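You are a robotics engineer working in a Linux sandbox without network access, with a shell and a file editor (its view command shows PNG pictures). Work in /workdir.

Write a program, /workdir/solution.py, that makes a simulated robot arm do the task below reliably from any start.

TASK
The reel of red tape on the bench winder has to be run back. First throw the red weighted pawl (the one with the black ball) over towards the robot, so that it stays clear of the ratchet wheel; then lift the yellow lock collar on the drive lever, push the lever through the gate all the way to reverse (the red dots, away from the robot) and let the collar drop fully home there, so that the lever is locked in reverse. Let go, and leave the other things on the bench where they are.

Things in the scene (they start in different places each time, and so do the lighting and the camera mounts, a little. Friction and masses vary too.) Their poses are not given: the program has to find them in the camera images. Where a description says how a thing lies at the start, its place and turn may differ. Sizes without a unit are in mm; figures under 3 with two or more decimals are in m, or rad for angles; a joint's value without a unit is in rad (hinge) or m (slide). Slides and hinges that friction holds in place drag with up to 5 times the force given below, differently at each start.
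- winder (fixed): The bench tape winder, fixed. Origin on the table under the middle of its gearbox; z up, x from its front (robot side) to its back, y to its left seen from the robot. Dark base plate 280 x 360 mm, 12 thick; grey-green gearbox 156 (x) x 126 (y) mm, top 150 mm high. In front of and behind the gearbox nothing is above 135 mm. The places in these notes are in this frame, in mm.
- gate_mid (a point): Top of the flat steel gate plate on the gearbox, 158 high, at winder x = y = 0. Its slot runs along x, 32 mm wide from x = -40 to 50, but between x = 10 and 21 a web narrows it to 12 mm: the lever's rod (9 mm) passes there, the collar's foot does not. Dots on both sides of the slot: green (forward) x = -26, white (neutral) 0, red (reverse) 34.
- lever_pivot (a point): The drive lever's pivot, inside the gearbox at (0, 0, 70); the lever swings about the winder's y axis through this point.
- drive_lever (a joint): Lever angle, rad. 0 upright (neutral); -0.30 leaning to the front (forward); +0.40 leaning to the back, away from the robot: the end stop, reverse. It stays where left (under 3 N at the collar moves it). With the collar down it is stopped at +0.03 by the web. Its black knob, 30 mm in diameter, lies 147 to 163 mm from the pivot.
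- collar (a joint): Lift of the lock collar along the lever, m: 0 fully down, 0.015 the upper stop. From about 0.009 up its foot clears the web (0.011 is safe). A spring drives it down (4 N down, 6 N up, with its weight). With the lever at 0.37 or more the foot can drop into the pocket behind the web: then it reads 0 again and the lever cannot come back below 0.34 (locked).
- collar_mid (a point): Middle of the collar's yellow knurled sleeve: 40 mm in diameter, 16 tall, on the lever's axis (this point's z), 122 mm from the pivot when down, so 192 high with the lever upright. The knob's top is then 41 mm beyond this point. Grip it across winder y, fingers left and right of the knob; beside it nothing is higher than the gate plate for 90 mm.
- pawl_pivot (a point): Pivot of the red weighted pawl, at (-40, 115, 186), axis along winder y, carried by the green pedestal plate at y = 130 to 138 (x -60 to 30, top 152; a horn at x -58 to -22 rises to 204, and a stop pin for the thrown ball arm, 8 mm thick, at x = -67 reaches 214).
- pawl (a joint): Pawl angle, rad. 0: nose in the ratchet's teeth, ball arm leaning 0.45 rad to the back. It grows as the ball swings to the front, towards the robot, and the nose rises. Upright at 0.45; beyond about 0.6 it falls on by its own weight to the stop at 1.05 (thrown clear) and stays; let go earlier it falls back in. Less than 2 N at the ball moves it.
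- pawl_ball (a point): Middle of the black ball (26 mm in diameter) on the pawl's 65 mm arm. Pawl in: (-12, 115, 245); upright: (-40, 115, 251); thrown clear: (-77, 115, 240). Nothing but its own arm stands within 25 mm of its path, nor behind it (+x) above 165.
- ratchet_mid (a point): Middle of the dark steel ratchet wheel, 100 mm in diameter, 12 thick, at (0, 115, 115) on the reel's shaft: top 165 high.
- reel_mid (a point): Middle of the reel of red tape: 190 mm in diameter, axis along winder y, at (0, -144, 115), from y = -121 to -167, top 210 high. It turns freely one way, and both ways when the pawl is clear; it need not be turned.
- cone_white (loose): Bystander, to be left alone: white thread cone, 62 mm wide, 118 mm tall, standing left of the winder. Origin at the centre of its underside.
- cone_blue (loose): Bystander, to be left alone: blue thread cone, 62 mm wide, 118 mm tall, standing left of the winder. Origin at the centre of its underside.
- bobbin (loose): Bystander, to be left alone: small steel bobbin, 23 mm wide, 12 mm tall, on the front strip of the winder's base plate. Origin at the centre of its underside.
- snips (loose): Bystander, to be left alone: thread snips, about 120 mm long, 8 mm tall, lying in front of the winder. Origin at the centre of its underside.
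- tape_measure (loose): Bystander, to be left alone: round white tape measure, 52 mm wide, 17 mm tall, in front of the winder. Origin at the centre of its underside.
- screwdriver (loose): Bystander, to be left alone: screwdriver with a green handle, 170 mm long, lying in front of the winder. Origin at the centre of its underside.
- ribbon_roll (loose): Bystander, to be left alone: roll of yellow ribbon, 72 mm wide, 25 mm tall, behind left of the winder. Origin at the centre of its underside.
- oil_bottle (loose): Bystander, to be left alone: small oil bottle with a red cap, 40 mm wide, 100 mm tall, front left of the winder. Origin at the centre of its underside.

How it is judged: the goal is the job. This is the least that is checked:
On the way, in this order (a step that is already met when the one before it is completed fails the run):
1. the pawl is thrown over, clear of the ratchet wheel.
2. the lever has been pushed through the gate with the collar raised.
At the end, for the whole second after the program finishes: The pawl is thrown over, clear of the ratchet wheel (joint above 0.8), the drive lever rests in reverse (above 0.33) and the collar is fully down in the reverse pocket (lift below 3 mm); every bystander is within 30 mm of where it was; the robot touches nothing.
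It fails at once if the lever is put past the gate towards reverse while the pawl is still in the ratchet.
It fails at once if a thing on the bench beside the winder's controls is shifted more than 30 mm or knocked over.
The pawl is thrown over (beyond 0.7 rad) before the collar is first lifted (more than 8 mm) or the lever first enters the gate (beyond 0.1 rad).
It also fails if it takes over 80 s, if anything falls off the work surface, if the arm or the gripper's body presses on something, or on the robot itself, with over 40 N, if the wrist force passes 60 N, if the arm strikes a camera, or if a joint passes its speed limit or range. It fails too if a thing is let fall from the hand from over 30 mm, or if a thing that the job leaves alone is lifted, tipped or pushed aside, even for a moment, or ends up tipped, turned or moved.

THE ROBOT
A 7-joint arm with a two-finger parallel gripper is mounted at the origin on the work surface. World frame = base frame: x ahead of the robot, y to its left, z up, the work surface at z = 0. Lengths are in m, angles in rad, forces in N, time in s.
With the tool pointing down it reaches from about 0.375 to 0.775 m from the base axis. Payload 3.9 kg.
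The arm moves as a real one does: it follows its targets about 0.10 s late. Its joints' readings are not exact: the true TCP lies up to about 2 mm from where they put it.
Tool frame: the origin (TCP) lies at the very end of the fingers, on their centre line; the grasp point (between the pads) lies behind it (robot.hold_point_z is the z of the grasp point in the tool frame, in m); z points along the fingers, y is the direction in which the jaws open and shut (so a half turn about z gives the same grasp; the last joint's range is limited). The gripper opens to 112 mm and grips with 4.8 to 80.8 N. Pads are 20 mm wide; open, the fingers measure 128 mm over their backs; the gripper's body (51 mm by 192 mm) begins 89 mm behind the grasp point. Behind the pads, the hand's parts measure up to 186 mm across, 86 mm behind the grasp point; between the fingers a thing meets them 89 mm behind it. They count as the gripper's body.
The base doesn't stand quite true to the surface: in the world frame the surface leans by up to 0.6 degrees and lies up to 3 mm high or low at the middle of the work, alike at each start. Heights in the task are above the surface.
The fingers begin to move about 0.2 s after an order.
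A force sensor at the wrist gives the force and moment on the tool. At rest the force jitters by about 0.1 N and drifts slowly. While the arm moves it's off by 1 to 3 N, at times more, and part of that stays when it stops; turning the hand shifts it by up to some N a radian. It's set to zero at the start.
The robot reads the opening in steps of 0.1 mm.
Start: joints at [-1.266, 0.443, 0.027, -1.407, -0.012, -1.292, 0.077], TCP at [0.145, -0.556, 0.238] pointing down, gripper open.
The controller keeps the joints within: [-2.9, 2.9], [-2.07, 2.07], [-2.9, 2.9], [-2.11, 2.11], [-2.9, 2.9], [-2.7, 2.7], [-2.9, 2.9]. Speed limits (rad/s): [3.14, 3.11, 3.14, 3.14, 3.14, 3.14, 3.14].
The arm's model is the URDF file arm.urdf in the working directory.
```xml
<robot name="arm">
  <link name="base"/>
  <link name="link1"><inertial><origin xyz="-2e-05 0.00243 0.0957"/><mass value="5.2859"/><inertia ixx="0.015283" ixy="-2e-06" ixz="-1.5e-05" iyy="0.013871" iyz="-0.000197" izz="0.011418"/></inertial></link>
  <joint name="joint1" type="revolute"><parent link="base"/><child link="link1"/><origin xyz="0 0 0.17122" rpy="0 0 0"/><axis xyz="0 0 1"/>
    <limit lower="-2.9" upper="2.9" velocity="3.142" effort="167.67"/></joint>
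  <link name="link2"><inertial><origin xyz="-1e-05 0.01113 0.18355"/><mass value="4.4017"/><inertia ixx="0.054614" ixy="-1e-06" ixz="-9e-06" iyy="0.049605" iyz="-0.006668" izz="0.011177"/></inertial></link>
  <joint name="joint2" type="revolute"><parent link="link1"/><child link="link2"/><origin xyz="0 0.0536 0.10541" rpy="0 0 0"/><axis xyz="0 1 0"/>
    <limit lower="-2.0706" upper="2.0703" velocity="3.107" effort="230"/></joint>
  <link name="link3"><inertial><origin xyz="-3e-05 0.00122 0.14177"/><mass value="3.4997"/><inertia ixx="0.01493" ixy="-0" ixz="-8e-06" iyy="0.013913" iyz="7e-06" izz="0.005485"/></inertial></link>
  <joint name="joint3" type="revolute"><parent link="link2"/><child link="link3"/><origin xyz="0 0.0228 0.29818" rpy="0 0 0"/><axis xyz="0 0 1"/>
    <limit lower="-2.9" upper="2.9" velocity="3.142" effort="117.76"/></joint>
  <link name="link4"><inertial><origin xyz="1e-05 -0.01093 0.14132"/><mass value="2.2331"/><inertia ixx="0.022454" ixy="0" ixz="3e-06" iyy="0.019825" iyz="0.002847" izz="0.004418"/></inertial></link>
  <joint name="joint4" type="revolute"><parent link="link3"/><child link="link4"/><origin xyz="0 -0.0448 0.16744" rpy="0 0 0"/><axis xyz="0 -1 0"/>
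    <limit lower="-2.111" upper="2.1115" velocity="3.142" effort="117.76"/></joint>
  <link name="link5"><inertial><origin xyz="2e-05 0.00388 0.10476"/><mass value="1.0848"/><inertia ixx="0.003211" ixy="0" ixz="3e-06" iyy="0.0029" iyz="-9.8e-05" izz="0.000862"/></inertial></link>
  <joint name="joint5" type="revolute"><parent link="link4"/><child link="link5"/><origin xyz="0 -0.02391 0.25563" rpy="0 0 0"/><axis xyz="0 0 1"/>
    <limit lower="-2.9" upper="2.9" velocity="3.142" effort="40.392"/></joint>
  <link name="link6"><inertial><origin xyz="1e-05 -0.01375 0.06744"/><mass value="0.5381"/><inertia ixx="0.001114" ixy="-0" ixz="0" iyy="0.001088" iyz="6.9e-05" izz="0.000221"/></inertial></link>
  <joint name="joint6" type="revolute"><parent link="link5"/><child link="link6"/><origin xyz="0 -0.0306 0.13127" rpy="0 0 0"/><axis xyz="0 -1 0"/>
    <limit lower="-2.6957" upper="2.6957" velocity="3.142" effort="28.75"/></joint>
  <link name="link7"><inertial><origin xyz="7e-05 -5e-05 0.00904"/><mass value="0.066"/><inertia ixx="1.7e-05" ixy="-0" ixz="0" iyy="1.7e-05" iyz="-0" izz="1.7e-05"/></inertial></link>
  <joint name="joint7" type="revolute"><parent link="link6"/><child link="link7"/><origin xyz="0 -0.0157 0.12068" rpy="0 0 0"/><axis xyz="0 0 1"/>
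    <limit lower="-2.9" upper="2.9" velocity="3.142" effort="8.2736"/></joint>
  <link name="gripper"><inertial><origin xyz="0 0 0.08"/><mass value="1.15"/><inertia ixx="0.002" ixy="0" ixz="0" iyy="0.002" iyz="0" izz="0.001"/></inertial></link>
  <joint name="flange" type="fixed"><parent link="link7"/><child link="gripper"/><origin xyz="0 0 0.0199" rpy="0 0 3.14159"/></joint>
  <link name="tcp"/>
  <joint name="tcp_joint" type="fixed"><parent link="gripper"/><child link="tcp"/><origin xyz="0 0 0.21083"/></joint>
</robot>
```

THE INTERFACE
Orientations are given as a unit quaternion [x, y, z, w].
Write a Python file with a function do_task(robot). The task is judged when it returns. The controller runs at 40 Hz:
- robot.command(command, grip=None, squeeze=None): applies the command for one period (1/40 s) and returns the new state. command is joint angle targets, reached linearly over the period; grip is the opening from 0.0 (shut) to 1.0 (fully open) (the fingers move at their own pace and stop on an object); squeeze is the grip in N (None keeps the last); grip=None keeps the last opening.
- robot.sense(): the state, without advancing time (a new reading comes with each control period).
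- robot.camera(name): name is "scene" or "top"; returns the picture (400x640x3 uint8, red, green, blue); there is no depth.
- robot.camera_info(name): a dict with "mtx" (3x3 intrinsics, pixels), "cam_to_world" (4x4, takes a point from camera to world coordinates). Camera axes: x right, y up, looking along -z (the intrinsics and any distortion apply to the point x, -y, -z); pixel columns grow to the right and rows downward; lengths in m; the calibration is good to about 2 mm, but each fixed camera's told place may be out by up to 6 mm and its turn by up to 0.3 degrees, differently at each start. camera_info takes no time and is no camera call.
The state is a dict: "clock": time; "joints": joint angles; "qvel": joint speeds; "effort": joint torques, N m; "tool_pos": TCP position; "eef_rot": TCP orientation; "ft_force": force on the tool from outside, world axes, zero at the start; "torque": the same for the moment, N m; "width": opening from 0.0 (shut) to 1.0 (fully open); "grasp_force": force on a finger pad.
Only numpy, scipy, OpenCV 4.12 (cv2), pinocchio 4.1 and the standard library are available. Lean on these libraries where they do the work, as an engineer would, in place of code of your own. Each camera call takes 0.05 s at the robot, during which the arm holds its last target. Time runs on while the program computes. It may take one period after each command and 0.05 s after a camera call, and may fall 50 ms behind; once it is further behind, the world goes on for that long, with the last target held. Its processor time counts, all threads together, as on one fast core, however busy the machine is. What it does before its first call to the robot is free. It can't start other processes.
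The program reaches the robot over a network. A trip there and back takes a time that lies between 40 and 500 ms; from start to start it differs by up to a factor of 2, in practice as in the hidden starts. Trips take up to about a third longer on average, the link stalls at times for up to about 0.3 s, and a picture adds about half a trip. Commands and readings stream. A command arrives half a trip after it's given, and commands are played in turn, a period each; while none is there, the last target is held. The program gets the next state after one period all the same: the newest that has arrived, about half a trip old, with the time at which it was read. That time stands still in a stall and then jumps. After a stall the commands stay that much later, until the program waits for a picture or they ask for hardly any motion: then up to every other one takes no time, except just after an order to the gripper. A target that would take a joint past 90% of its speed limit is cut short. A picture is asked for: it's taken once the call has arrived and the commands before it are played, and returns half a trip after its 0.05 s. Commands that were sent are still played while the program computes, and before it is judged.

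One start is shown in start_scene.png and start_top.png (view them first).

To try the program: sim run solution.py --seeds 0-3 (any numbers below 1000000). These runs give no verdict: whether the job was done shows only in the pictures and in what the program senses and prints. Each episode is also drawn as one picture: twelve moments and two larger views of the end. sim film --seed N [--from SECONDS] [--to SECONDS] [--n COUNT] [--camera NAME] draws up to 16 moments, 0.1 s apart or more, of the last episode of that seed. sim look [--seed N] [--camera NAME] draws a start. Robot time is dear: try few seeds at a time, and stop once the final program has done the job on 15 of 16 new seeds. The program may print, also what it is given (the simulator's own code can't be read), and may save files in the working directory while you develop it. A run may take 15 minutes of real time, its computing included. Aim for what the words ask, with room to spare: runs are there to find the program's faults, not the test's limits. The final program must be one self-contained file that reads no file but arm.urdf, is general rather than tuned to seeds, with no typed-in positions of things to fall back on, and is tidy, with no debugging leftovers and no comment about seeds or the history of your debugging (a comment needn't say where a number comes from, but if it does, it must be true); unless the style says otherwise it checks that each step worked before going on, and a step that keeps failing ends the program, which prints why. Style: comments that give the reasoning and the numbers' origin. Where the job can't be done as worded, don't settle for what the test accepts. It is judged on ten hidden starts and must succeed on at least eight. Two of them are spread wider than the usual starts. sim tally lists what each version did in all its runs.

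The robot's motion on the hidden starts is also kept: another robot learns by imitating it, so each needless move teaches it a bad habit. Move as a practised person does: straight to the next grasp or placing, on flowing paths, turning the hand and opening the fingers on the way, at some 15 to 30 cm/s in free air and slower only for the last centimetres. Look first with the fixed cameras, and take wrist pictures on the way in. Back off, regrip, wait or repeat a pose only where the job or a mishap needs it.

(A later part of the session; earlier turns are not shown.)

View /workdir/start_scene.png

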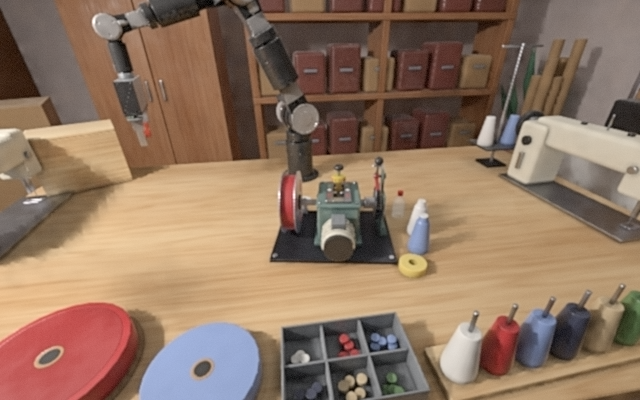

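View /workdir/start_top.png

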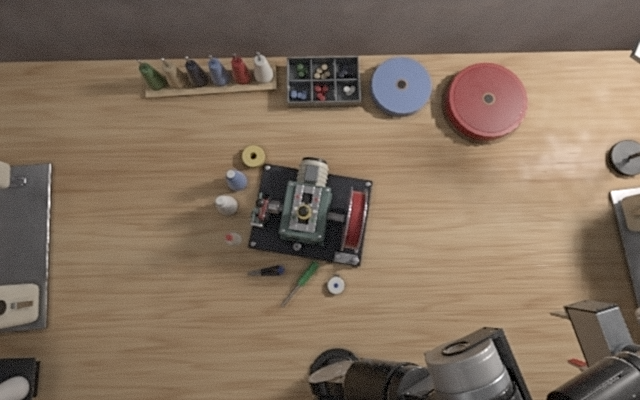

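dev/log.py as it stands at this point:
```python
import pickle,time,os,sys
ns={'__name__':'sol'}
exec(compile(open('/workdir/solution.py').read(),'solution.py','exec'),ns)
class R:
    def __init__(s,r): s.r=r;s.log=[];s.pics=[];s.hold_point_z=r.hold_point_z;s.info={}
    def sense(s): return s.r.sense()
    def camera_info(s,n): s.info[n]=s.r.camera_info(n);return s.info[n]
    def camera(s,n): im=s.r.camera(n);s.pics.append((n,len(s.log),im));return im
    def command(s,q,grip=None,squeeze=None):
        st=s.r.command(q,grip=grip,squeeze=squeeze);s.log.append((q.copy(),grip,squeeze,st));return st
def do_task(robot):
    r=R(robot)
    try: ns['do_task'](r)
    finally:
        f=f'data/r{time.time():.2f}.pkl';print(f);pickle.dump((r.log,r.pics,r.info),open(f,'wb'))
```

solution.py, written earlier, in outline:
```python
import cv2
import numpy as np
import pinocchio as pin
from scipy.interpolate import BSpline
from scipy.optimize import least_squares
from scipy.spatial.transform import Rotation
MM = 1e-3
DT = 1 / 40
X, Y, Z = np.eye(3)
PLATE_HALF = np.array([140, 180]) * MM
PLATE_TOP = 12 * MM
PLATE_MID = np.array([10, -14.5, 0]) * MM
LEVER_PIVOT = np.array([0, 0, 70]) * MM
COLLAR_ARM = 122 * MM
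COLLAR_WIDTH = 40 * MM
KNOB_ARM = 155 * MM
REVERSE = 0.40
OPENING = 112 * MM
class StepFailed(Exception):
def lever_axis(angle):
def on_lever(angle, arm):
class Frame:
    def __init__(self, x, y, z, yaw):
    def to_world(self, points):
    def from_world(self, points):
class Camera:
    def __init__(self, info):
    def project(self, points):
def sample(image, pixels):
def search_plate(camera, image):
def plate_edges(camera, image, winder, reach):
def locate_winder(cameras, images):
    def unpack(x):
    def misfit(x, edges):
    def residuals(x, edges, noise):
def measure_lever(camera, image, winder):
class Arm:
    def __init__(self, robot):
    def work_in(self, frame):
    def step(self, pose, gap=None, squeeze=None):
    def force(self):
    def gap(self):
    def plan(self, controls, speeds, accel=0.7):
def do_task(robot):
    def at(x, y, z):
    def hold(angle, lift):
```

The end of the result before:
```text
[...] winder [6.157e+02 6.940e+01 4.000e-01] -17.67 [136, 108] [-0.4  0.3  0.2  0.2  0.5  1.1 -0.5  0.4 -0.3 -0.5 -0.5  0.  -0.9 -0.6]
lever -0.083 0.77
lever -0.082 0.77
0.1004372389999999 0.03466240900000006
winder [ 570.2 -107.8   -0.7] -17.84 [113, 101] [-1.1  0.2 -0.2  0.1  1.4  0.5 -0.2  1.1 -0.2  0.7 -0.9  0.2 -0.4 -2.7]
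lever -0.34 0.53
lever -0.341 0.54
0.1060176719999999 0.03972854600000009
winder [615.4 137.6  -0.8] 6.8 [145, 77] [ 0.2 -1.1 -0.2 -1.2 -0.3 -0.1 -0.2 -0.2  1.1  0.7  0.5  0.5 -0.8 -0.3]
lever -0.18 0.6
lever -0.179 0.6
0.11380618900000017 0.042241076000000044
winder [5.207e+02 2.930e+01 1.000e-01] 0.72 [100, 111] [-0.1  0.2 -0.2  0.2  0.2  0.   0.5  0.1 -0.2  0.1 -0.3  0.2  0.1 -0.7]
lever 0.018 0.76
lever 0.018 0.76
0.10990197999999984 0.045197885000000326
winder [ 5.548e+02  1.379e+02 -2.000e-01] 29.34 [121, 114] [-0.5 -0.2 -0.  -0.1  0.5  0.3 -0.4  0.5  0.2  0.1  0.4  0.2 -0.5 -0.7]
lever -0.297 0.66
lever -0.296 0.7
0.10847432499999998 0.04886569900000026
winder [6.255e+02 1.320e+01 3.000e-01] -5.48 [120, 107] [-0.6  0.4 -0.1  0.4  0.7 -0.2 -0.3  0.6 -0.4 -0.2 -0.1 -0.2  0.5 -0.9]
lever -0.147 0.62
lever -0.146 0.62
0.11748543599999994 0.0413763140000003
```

```bash
cd /workdir; cat > dev/t2.py <<'E'
import sys,glob,pickle,time;sys.path.insert(0,'.')
from solution import *
T=[]
for f in sorted(glob.glob('data/p*.pkl')):
    d=pickle.load(open(f,'rb'));cs=[Camera(d[n+'_info']) for n in('top','scene')]
    w=locate_winder(cs,[d['top'],d['scene']]);a=measure_lever(cs[0],d['top'],w);col=[]
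    for cam,n in zip(cs,('top','scene')):
        c=cam.project(w.to_world([0,0,.18])).round()-[20,22];S=11
        im=cv2.warpAffine(d[n],np.array([[S,0,-S*c[0]],[0,S,-S*c[1]]]),(440,440),flags=cv2.INTER_CUBIC)[...,::-1].copy()
        t=np.linspace(0,6.28,16)[:,None];ring=np.cos(t)*lever_axis(a+np.pi/2)+np.sin(t)*Y
        P=np.vstack([on_lever(a,.155)+.015*ring,on_lever(a,.13)+.02*ring,[[.034,.0267,.158],[.034,-.0267,.158]]])
        for p in cam.project(w.to_world(P)):cv2.circle(im,tuple(((p-c)*S).round().astype(int)),2,(255,255,0),-1)
        col.append(im)
    T.append(np.vstack(col))
cv2.imwrite('pics/z.png',np.vstack([np.hstack(T[:4]),np.hstack(T[4:8])]))
E
python dev/t2.py >/dev/null; sim run dev/log.py --seeds 0
```

View /workdir/pics/z.png

```text
seed 0: ran (16.42 s, 0.08 s of it while the program computed)
  peaks (forces smoothed over 0.04 s; joint_speed as a share of its limit): {'wrist_N': 19.13, 'joint_speed': 0.2}
  printed:
    winder [574.2  20.6   2. ] -21.9 [132, 99] [-1.  -0.1 -0.4 -0.2  1.3  0.5  0.3  1.   0.1 -0.9 -0.3 -0.6 -0.6 -0.8]
    lever -0.017 0.75
    grip 0.03973052631578947 [-4.83423572 -5.76391211  6.36926329]
    data/r1799214787.21.pkl
seed 0 drawn, picture: /workdir/pics/film_9_0.png
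1 run
```

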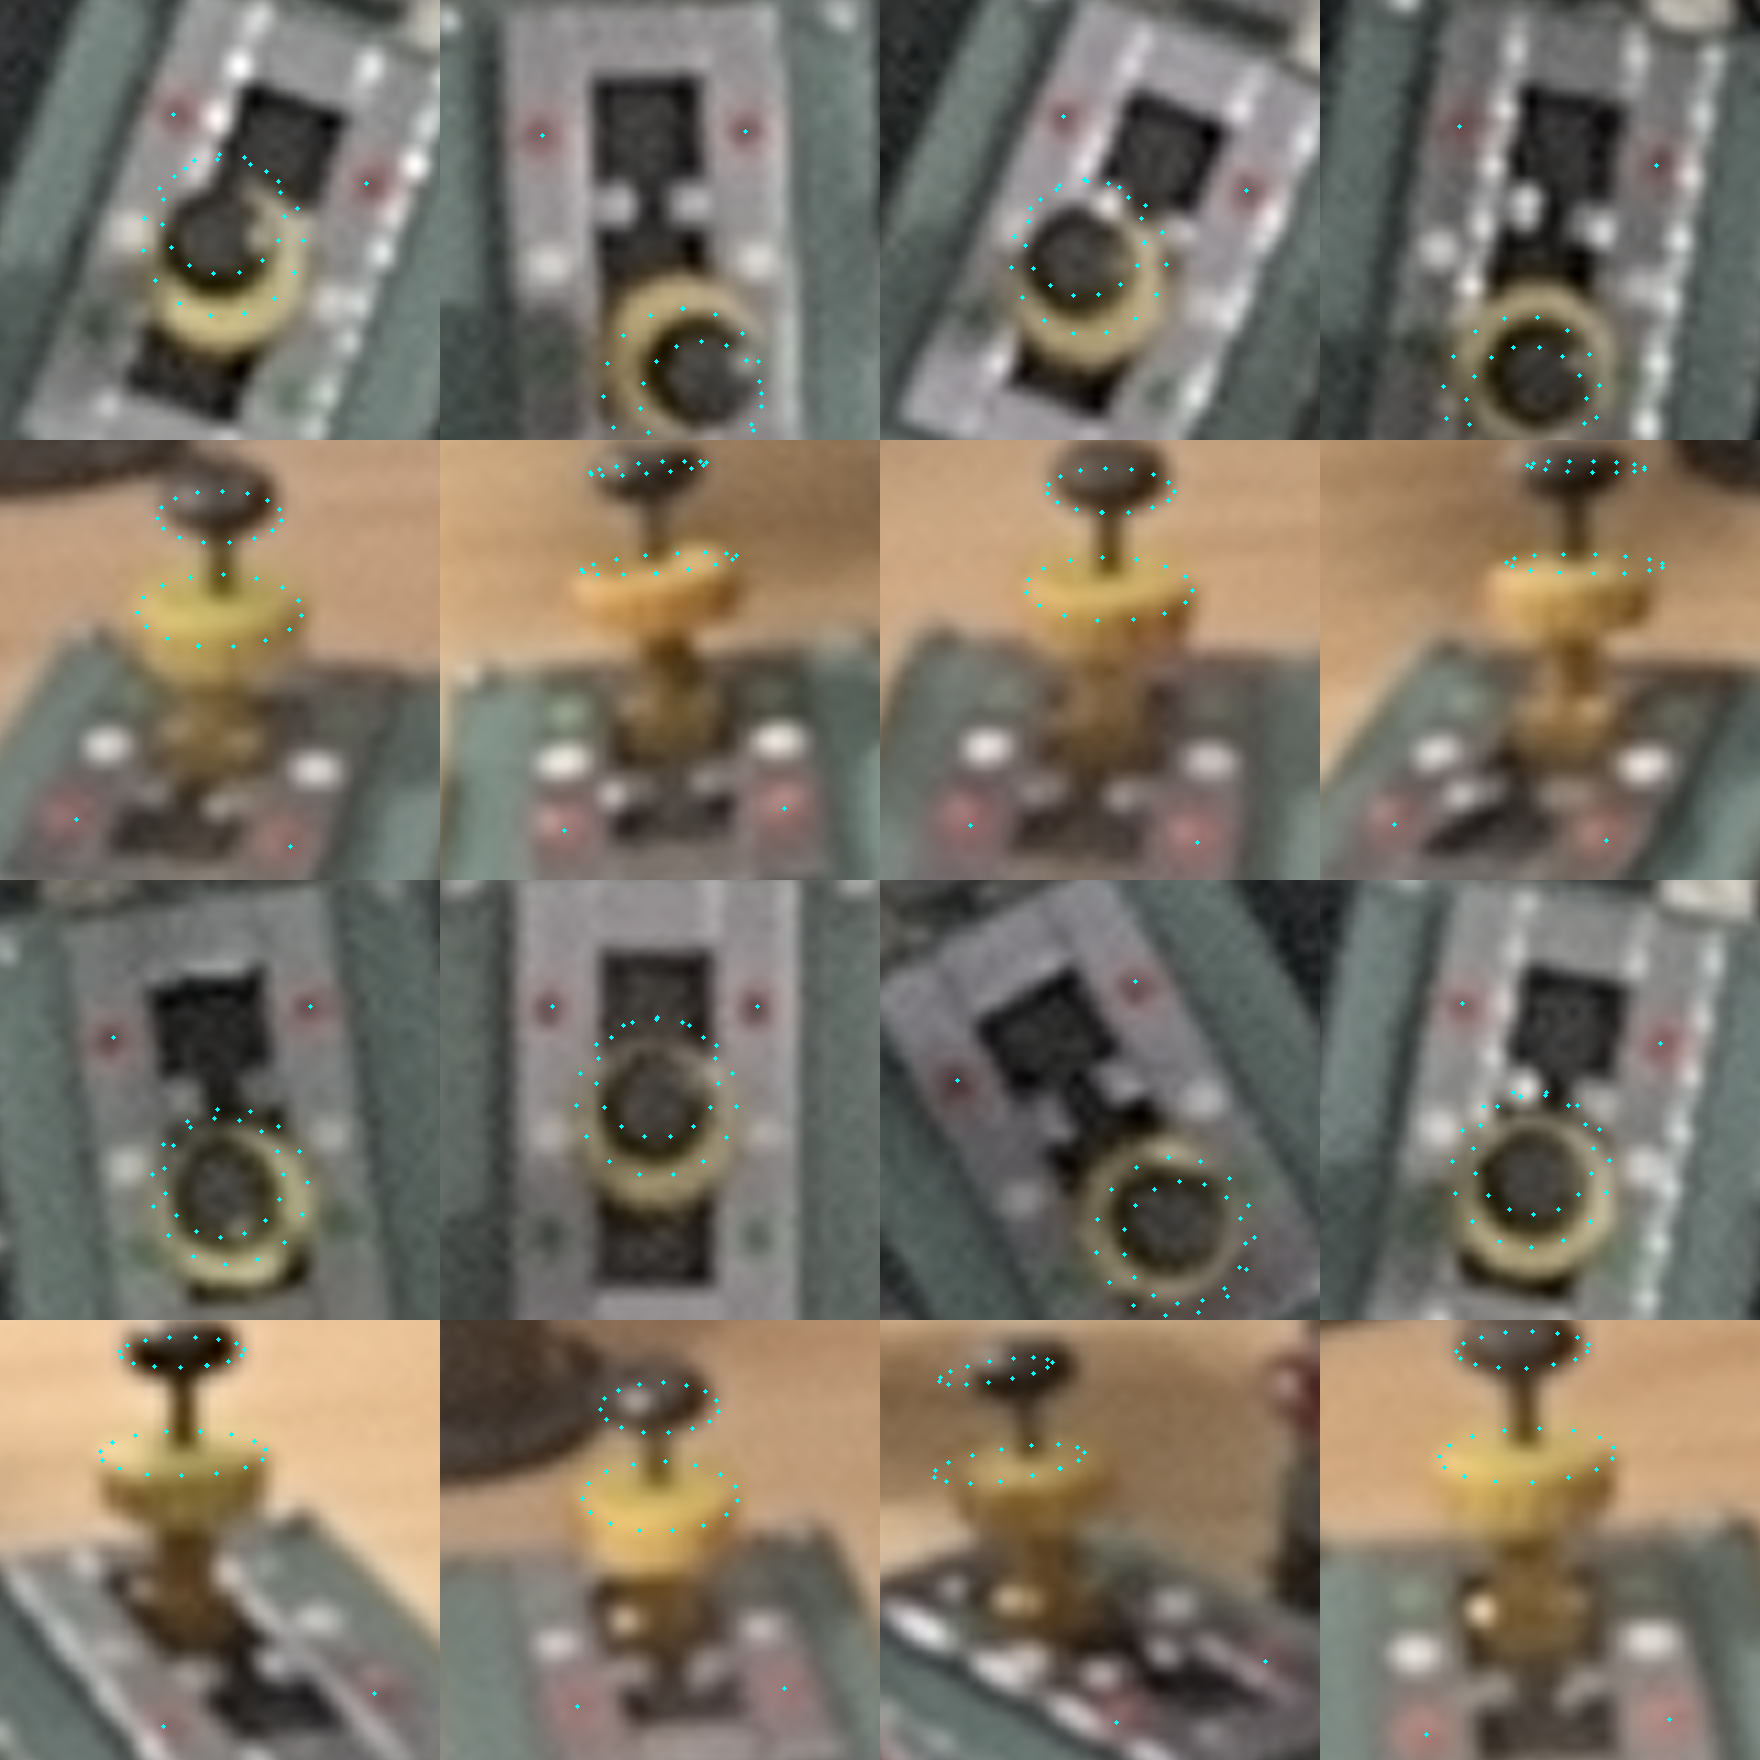

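View /workdir/pics/film_9_0.png

```bash
cd /workdir; cat > dev/show.py <<'E'
import sys,glob,pickle;sys.path.insert(0,'.')
from solution import *
import io,contextlib
f=sys.argv[1] if len(sys.argv)>1 and sys.argv[1]!='-' else sorted(glob.glob('data/r*.pkl'))[-1]
log,pics,info=pickle.load(open(f,'rb'));cs=[Camera(info[n]) for n in('top','scene')]
first={n:im for n,_,im in pics[::-1]}
w=locate_winder(cs,[first['top'],first['scene']])
m=pin.buildModelFromUrdf('arm.urdf');d=m.createData();np.set_printoptions(suppress=True,linewidth=200,formatter={'float':lambda x:f'{x:6.1f}'})
a=int(sys.argv[2]) if len(sys.argv)>2 else 0;st=int(sys.argv[3]) if len(sys.argv)>3 else 4
for i,(q,g,s,S) in list(enumerate(log))[a::st]:
    pin.framesForwardKinematics(m,d,q);c=w.from_world(d.oMf[m.getFrameId('tcp')].translation)*1e3
    print(i,f"{S['clock']:.2f}",c,w.from_world(S['tool_pos'])*1e3,'F',S['ft_force']@w.rot,f"gap {S['width']*112:.1f} {S['grasp_force']:.1f}",g and round(g*112))
T=[]
for n,k,im in pics:
    cam=cs[n=='scene'];c=cam.project(w.to_world([0,0.03,.22])).round()-[60,60];S=5
    T.append(cv2.warpAffine(im,np.array([[S,0,-S*c[0]],[0,S,-S*c[1]]]),(600,600),flags=cv2.INTER_CUBIC)[...,::-1])
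while len(T)%3:T.append(0*T[0])
cv2.imwrite('pics/z.png',np.vstack([np.hstack(T[i:i+3]) for i in range(0,len(T),3)]))
E
python dev/show.py - 0 5
```

View /workdir/pics/z.png

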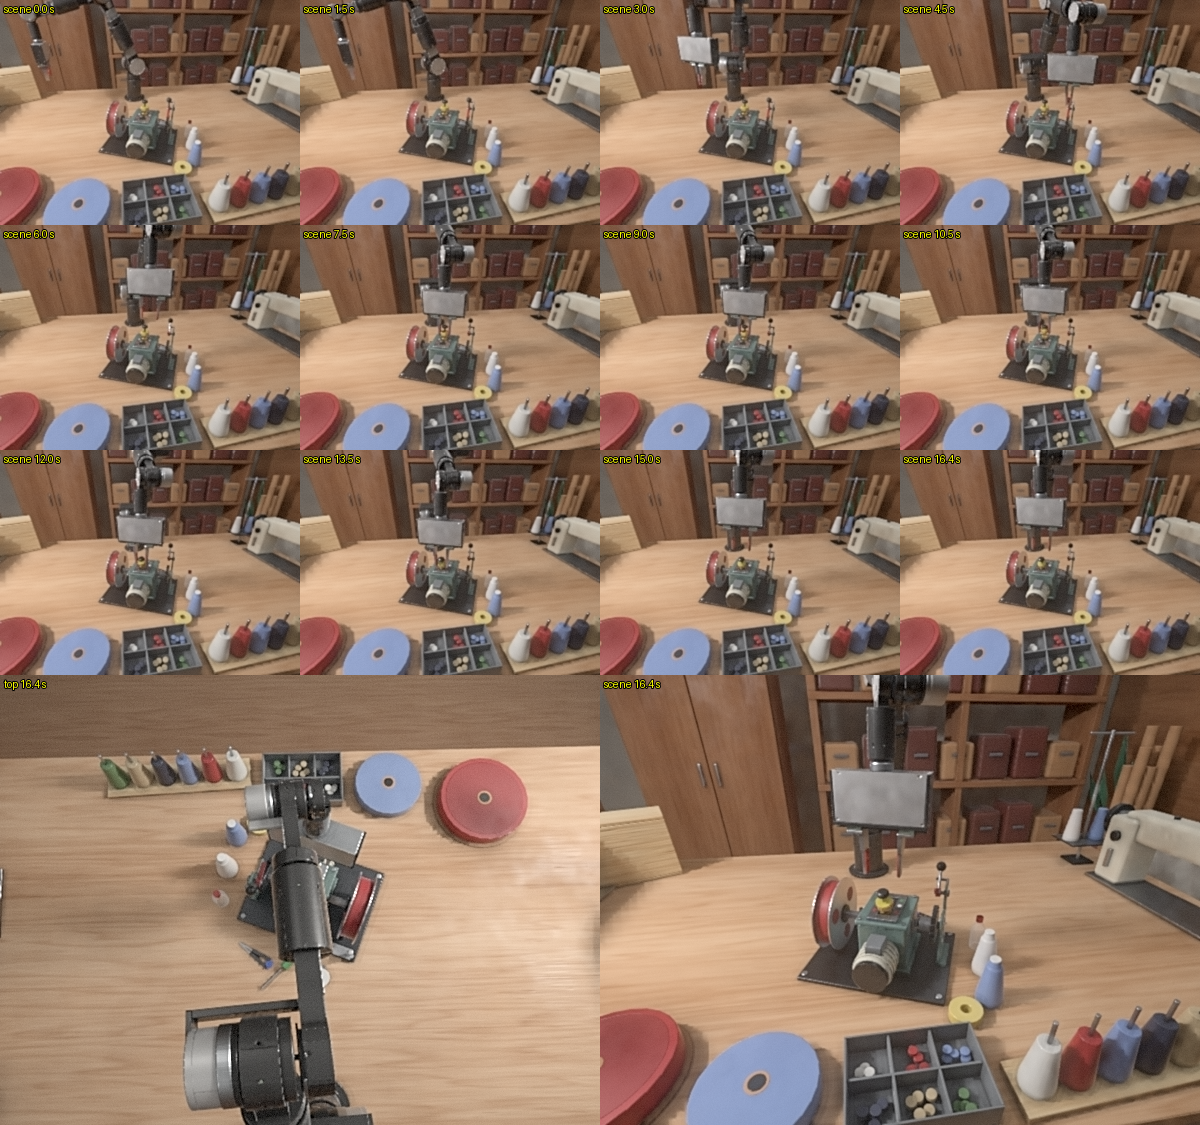

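```text
winder [574.2  20.6   2. ] -21.9 [132, 99] [-1.  -0.1 -0.4 -0.2  1.3  0.5  0.3  1.   0.1 -0.9 -0.3 -0.6 -0.6 -0.8]
0 0.74 [-182.6 -694.4  235.9] [-182.5 -695.1  236.1] F [   0.0    0.1   -0.1] gap 112.0 0.0 10
5 0.88 [-180.5 -688.2  237.1] [-182.5 -695.1  236.1] F [  -0.0    0.2   -0.0] gap 112.0 0.0 10
10 0.99 [-176.3 -675.9  239.4] [-182.5 -695.1  236.1] F [   0.0    0.1    0.0] gap 112.0 0.0 10
15 1.12 [-168.1 -651.5  243.9] [-182.3 -694.6  236.1] F [  -0.2   -0.6   -0.0] gap 112.0 0.0 10
20 1.24 [-156.8 -618.3  249.8] [-180.5 -687.8  236.5] F [  -0.8   -0.6   -0.3] gap 106.9 0.0 10
25 1.38 [-144.8 -583.3  255.5] [-174.7 -669.5  239.8] F [  -0.8   -0.0   -1.0] gap 91.4 0.0 10
30 1.49 [-132.7 -548.2  260.7] [-165.8 -643.6  245.2] F [  -0.2    0.0    0.1] gap 76.9 0.0 10
35 1.63 [-120.4 -513.1  265.5] [-152.4 -605.0  252.6] F [  -0.0    0.0    1.0] gap 59.2 0.0 10
40 1.76 [-108.1 -478.0  269.9] [-140.3 -569.9  258.6] F [  -0.6    0.3   -0.7] gap 43.5 0.0 10
45 1.88 [ -95.6 -442.8  273.7] [-128.6 -537.4  263.4] F [   0.1   -0.1    0.2] gap 29.0 0.0 10
50 2.00 [ -83.1 -407.7  277.0] [-115.5 -502.8  268.1] F [  -0.0   -0.2    0.4] gap 13.8 0.0 10
55 2.13 [ -70.5 -372.6  279.7] [-101.2 -465.7  272.6] F [  -0.6   -0.2    0.6] gap 10.3 0.0 10
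60 2.26 [ -57.9 -337.5  281.8] [ -88.6 -430.3  276.2] F [   0.1    0.6    0.8] gap 10.0 0.0 10
65 2.38 [ -45.2 -302.4  283.3] [ -76.2 -394.6  279.0] F [  -0.4   -1.0   -0.4] gap 10.0 0.0 10
70 2.51 [ -32.6 -267.3  284.2] [ -66.1 -358.5  279.7] F [  -1.2   -1.0   -1.4] gap 10.0 0.0 10
75 2.63 [ -20.1 -232.4  284.4] [ -53.7 -323.0  284.3] F [  -0.5   -0.3    0.2] gap 10.0 0.0 10
80 2.76 [  -7.8 -197.5  284.0] [ -41.0 -287.4  286.8] F [   0.0    1.4   -1.0] gap 10.0 0.0 10
85 2.88 [   4.3 -162.7  283.0] [ -29.4 -254.3  287.4] F [   0.1   -0.7    0.0] gap 10.0 0.0 10
90 3.00 [  15.8 -128.0  281.3] [ -17.0 -219.3  287.6] F [  -0.4   -2.0    0.6] gap 10.0 0.0 10
95 3.13 [  26.5  -93.4  279.1] [  -4.1 -182.2  287.0] F [  -0.7   -0.2   -0.0] gap 10.0 0.0 10
100 3.26 [  36.1  -59.0  276.2] [   7.7 -147.4  285.8] F [   0.2    0.1    0.2] gap 10.0 0.0 10
105 3.38 [  44.2  -25.0  272.5] [  18.2 -115.1  284.3] F [  -0.7   -1.1   -0.5] gap 10.0 0.0 10
110 3.50 [  50.0    8.3  267.6] [  28.5  -80.6  282.0] F [   0.1    0.3   -0.8] gap 10.0 0.0 10
115 3.62 [  52.6   40.2  261.1] [  37.7  -46.4  279.0] F [  -0.8   -0.8   -1.2] gap 10.0 0.0 10
120 3.76 [  51.9   69.4  253.4] [  45.5  -10.3  274.8] F [   0.3   -0.3    0.7] gap 10.0 0.0 10
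125 3.88 [  48.2   94.1  245.7] [  49.9   20.4  269.7] F [   0.4    0.5    0.5] gap 10.0 0.0 10
130 4.01 [  39.7  109.4  240.1] [  51.3   53.5  262.2] F [  -0.5    0.5   -0.1] gap 10.0 0.0 10
135 4.13 [  25.7  114.6  238.1] [  49.2   81.1  254.3] F [   0.5   -1.6   -0.1] gap 10.0 0.0 10
140 4.22 [  11.6  115.0  238.0] [  45.1   97.1  247.9] F [   0.6   -0.2    0.3] gap 10.0 0.0 10
145 4.38 [  -1.4  115.0  238.0] [  35.6  113.4  239.9] F [  -0.4    1.1   -0.0] gap 10.0 0.0 10
150 4.51 [ -14.0  115.0  238.0] [  19.4  115.7  234.0] F [  -0.3   -0.1   -0.9] gap 10.0 0.0 10
155 4.62 [ -26.5  115.0  238.0] [   7.3  115.7  235.0] F [   1.3   -1.6    1.7] gap 10.0 0.9 10
160 4.75 [ -38.8  115.0  238.0] [  -5.2  115.4  235.7] F [   0.2   -1.2    1.2] gap 10.0 0.4 10
165 4.87 [ -44.7  115.0  238.0] [ -17.3  115.1  235.8] F [   0.2   -0.6    0.3] gap 10.0 0.1 10
170 4.99 [ -44.9  114.8  238.3] [ -30.2  115.0  236.8] F [   0.3   -0.2    0.1] gap 10.0 0.0 66
175 5.13 [ -42.6  111.2  243.2] [ -42.4  115.0  238.0] F [  -1.7   -0.8   -0.6] gap 10.0 0.0 66
180 5.26 [ -35.8   98.8  253.5] [ -45.2  115.2  238.7] F [  -0.6   -0.3    0.1] gap 10.0 0.0 66
185 5.38 [ -25.9   78.2  262.2] [ -45.2  115.2  238.6] F [  -0.2    0.0   -0.3] gap 10.0 0.0 66
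190 5.50 [ -16.2   55.6  266.6] [ -43.5  109.8  243.7] F [  -1.6   -0.1   -0.7] gap 18.6 0.0 66
195 5.63 [  -7.4   32.3  268.0] [ -32.8   92.1  256.5] F [  -1.5    0.3    0.4] gap 34.8 0.0 66
200 5.75 [  -2.2   12.4  265.3] [ -22.1   70.5  264.1] F [  -0.2   -0.9    0.3] gap 49.3 0.0 66
205 5.88 [  -1.6    2.5  256.1] [ -10.1   46.9  269.6] F [   0.5   -0.6    1.5] gap 63.8 0.0 66
210 6.00 [  -1.6    0.0  237.7] [  -3.3   24.8  270.3] F [   0.6    0.1    1.2] gap 65.8 0.0 66
215 6.13 [  -1.6   -0.0  219.2] [  -0.6    6.9  264.2] F [  -0.6   -1.4    0.7] gap 66.0 0.0 66
220 6.23 [  -1.6   -0.0  203.5] [  -0.8    1.2  254.2] F [  -0.8   -1.3    0.5] gap 66.0 0.0 66
225 6.37 [  -1.6   -0.0  190.9] [  -1.1   -0.1  238.1] F [  -0.8   -0.8    0.1] gap 66.0 0.0 66
230 6.51 [  -1.6    0.0  182.1] [  -1.2    0.2  218.5] F [  -1.5   -1.1   -0.5] gap 66.0 0.0 66
235 6.63 [  -1.6    0.0  180.5] [  -1.3    0.4  202.6] F [  -0.6   -0.4   -0.2] gap 66.0 0.0 66
240 7.50 [  -1.6    0.0  180.5] [  -1.6   -1.2  180.6] F [  -4.8   -5.9    6.2] gap 39.7 15.0 None
245 7.62 [  -1.6    0.0  180.5] [  -1.6   -1.2  180.6] F [  -4.9   -5.7    6.3] gap 39.7 15.0 None
250 7.73 [  -1.6    0.0  180.5] [  -1.6   -1.2  180.6] F [  -4.8   -5.7    6.3] gap 39.7 15.0 None
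255 7.88 [  -1.6    0.0  180.5] [  -1.6   -1.2  180.5] F [  -4.9   -5.7    6.0] gap 39.7 15.0 None
260 7.99 [  -1.6    0.0  180.5] [  -1.6   -1.2  180.6] F [  -4.8   -5.8    6.2] gap 39.7 15.0 None
265 8.12 [  -1.6    0.0  180.5] [  -1.6   -1.2  180.6] F [  -4.9   -5.7    6.2] gap 39.7 15.0 None
270 8.24 [  -1.6   -0.1  180.5] [  -1.6   -1.2  180.6] F [  -4.9   -5.7    6.3] gap 39.7 15.0 None
275 8.38 [  -1.6   -0.1  180.5] [  -1.6   -1.2  180.6] F [  -4.8   -5.7    5.9] gap 39.7 15.0 None
280 8.50 [  -1.6   -0.2  180.5] [  -1.6   -1.2  180.6] F [  -4.7   -5.6    6.2] gap 39.7 15.0 None
285 8.61 [  -1.6   -0.3  180.5] [  -1.6   -1.2  180.6] F [  -4.9   -5.8    6.3] gap 39.7 15.0 None
290 8.74 [  -1.6   -0.3  180.5] [  -1.6   -1.2  180.6] F [  -4.9   -5.9    6.3] gap 39.7 15.0 None
295 8.88 [  -1.6   -0.4  180.5] [  -1.6   -1.2  180.6] F [  -4.8   -5.9    6.1] gap 39.7 15.0 None
300 9.00 [  -1.6   -0.5  180.5] [  -1.6   -1.2  180.6] F [  -4.9   -5.8    6.2] gap 39.7 15.0 None
305 9.12 [  -1.6   -0.6  180.5] [  -1.6   -1.2  180.6] F [  -4.8   -5.8    6.1] gap 39.7 15.0 None
310 9.25 [  -1.7   -0.6  182.6] [  -1.6   -1.2  180.6] F [  -4.9   -5.7    6.3] gap 39.7 15.0 None
315 9.36 [  -1.7   -0.7  186.2] [  -1.6   -1.2  180.6] F [  -5.0   -5.7    6.1] gap 39.7 15.0 None
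320 9.45 [  -1.8   -0.8  189.7] [  -1.6   -1.2  180.6] F [  -4.8   -5.7    6.1] gap 39.7 15.0 None
325 9.62 [  -1.8   -0.8  193.3] [  -1.8   -1.3  180.7] F [   2.9   -2.3   -0.7] gap 39.7 15.0 None
330 9.73 [  -1.9   -0.9  194.0] [  -1.9   -1.4  181.9] F [   3.3   -0.9   -4.2] gap 39.7 15.0 None
335 9.88 [  -1.9   -0.9  194.0] [  -2.2   -1.4  186.4] F [   1.5    0.1   -4.9] gap 39.7 15.0 None
340 9.97 [  -1.9   -0.9  194.0] [  -2.5   -1.4  190.3] F [  -0.4    0.1   -5.4] gap 39.7 15.0 None
345 10.12 [  -1.6   -0.8  194.0] [  -2.6   -1.4  192.9] F [  -0.9    0.7   -5.8] gap 39.7 15.0 None
350 10.22 [   0.0   -0.8  194.0] [  -2.6   -1.4  193.2] F [  -1.4    0.1   -5.7] gap 39.7 15.0 None
355 10.37 [   3.1   -0.8  194.0] [  -2.6   -1.4  193.4] F [  -2.5   -0.6   -5.8] gap 39.7 15.0 None
360 10.49 [   7.3   -0.9  193.8] [  -2.5   -1.4  194.1] F [  -5.7   -1.0   -6.5] gap 39.7 15.0 None
365 10.62 [  12.6   -0.9  193.5] [  -0.4   -1.4  196.1] F [  -5.2   -0.8  -20.0] gap 39.7 15.0 None
370 10.74 [  18.6   -0.9  192.8] [   1.9   -1.4  196.3] F [  -5.7   -0.6  -17.8] gap 39.7 15.0 None
375 10.88 [  25.0   -0.9  191.8] [   7.0   -1.4  196.5] F [  -6.7   -1.1  -14.6] gap 39.7 15.0 None
380 11.00 [  31.4   -0.9  190.4] [  12.7   -1.3  196.5] F [  -6.8   -1.4  -11.8] gap 39.7 15.0 None
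385 11.12 [  37.5   -0.9  188.8] [  18.7   -1.3  196.2] F [  -7.5   -2.5   -8.8] gap 39.7 15.0 None
390 11.25 [  43.0   -1.0  187.1] [  25.8   -1.3  195.6] F [  -7.3   -2.3   -5.6] gap 39.7 15.0 None
395 11.38 [  47.6   -1.0  185.5] [  32.3   -1.2  194.5] F [  -7.1   -3.2   -4.4] gap 39.7 15.0 None
400 11.48 [  51.2   -1.0  184.2] [  37.5   -1.2  193.2] F [  -7.3   -2.6   -4.6] gap 39.7 15.0 None
405 11.62 [  53.4   -1.1  183.2] [  43.4   -1.2  191.4] F [  -7.4   -3.0   -3.3] gap 39.7 15.0 None
410 11.73 [  54.4   -1.1  182.8] [  47.1   -1.2  190.0] F [  -6.7   -2.7   -3.4] gap 39.7 15.0 None
415 11.88 [  54.4   -1.1  182.8] [  50.6   -1.2  188.7] F [  -7.3   -2.9   -3.5] gap 39.7 15.0 None
420 11.99 [  54.4   -1.2  182.8] [  52.2   -1.2  188.0] F [  -7.1   -2.3   -3.3] gap 39.7 15.0 None
425 12.12 [  54.4   -1.2  182.8] [  52.7   -1.2  187.8] F [  -7.2   -2.2   -3.6] gap 39.7 15.0 None
430 12.23 [  53.6   -1.2  180.8] [  52.7   -1.2  187.8] F [  -7.3   -2.1   -3.6] gap 39.7 15.0 None
435 12.38 [  52.2   -1.2  177.6] [  52.7   -1.2  187.8] F [  -7.4   -2.2   -3.8] gap 39.7 15.0 None
440 12.50 [  50.8   -1.3  174.3] [  52.7   -1.2  187.8] F [  -7.2   -2.2   -3.5] gap 39.7 15.0 None
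445 12.62 [  49.3   -1.3  171.0] [  52.5   -1.3  187.2] F [  -7.3   -1.3   -2.7] gap 39.7 15.0 None
450 12.73 [  49.1   -1.3  170.4] [  51.8   -1.3  184.3] F [  -7.5    1.3   -2.5] gap 39.7 15.0 None
455 12.88 [  49.1   -1.3  170.4] [  51.1   -1.4  180.7] F [  -7.5    4.7   -2.0] gap 39.7 15.0 None
460 13.00 [  49.1   -1.2  170.4] [  50.5   -1.5  178.4] F [  -7.3    7.0   -2.1] gap 39.7 15.0 None
465 13.12 [  49.1   -1.2  170.4] [  50.6   -1.5  178.3] F [  -7.3    6.8   -1.9] gap 39.7 15.0 66
470 13.23 [  49.1   -1.2  170.4] [  50.6   -1.5  178.3] F [  -7.3    6.9   -2.0] gap 39.7 15.0 66
475 13.38 [  49.1   -1.2  170.4] [  50.6   -1.5  178.3] F [  -7.2    6.8   -2.0] gap 39.7 15.0 66
480 13.49 [  49.1   -1.2  172.0] [  51.5   -1.8  178.4] F [   0.2   -2.0    0.6] gap 41.7 0.0 None
485 13.62 [  49.1   -1.2  183.0] [  52.1   -1.3  177.7] F [  -0.2   -1.4    0.1] gap 56.2 0.0 None
490 13.74 [  49.1   -1.2  204.3] [  50.8   -1.9  174.6] F [  -0.8   -0.3   -0.3] gap 65.1 0.0 None
495 13.87 [  49.1   -1.2  229.3] [  49.6   -3.1  174.4] F [  -0.9   -0.6   -0.9] gap 65.9 0.0 None
500 13.98 [  49.1   -1.2  249.6] [  47.5   -3.5  183.4] F [  -1.0   -0.5   -0.1] gap 66.0 0.0 None
505 14.12 [  49.1   -1.2  259.3] [  48.4   -3.0  208.2] F [  -0.2   -0.3    0.8] gap 66.0 0.0 None
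510 14.22 [  49.1   -1.2  260.4] [  49.0   -2.9  228.6] F [  -0.3    0.2    0.0] gap 66.0 0.0 None
```

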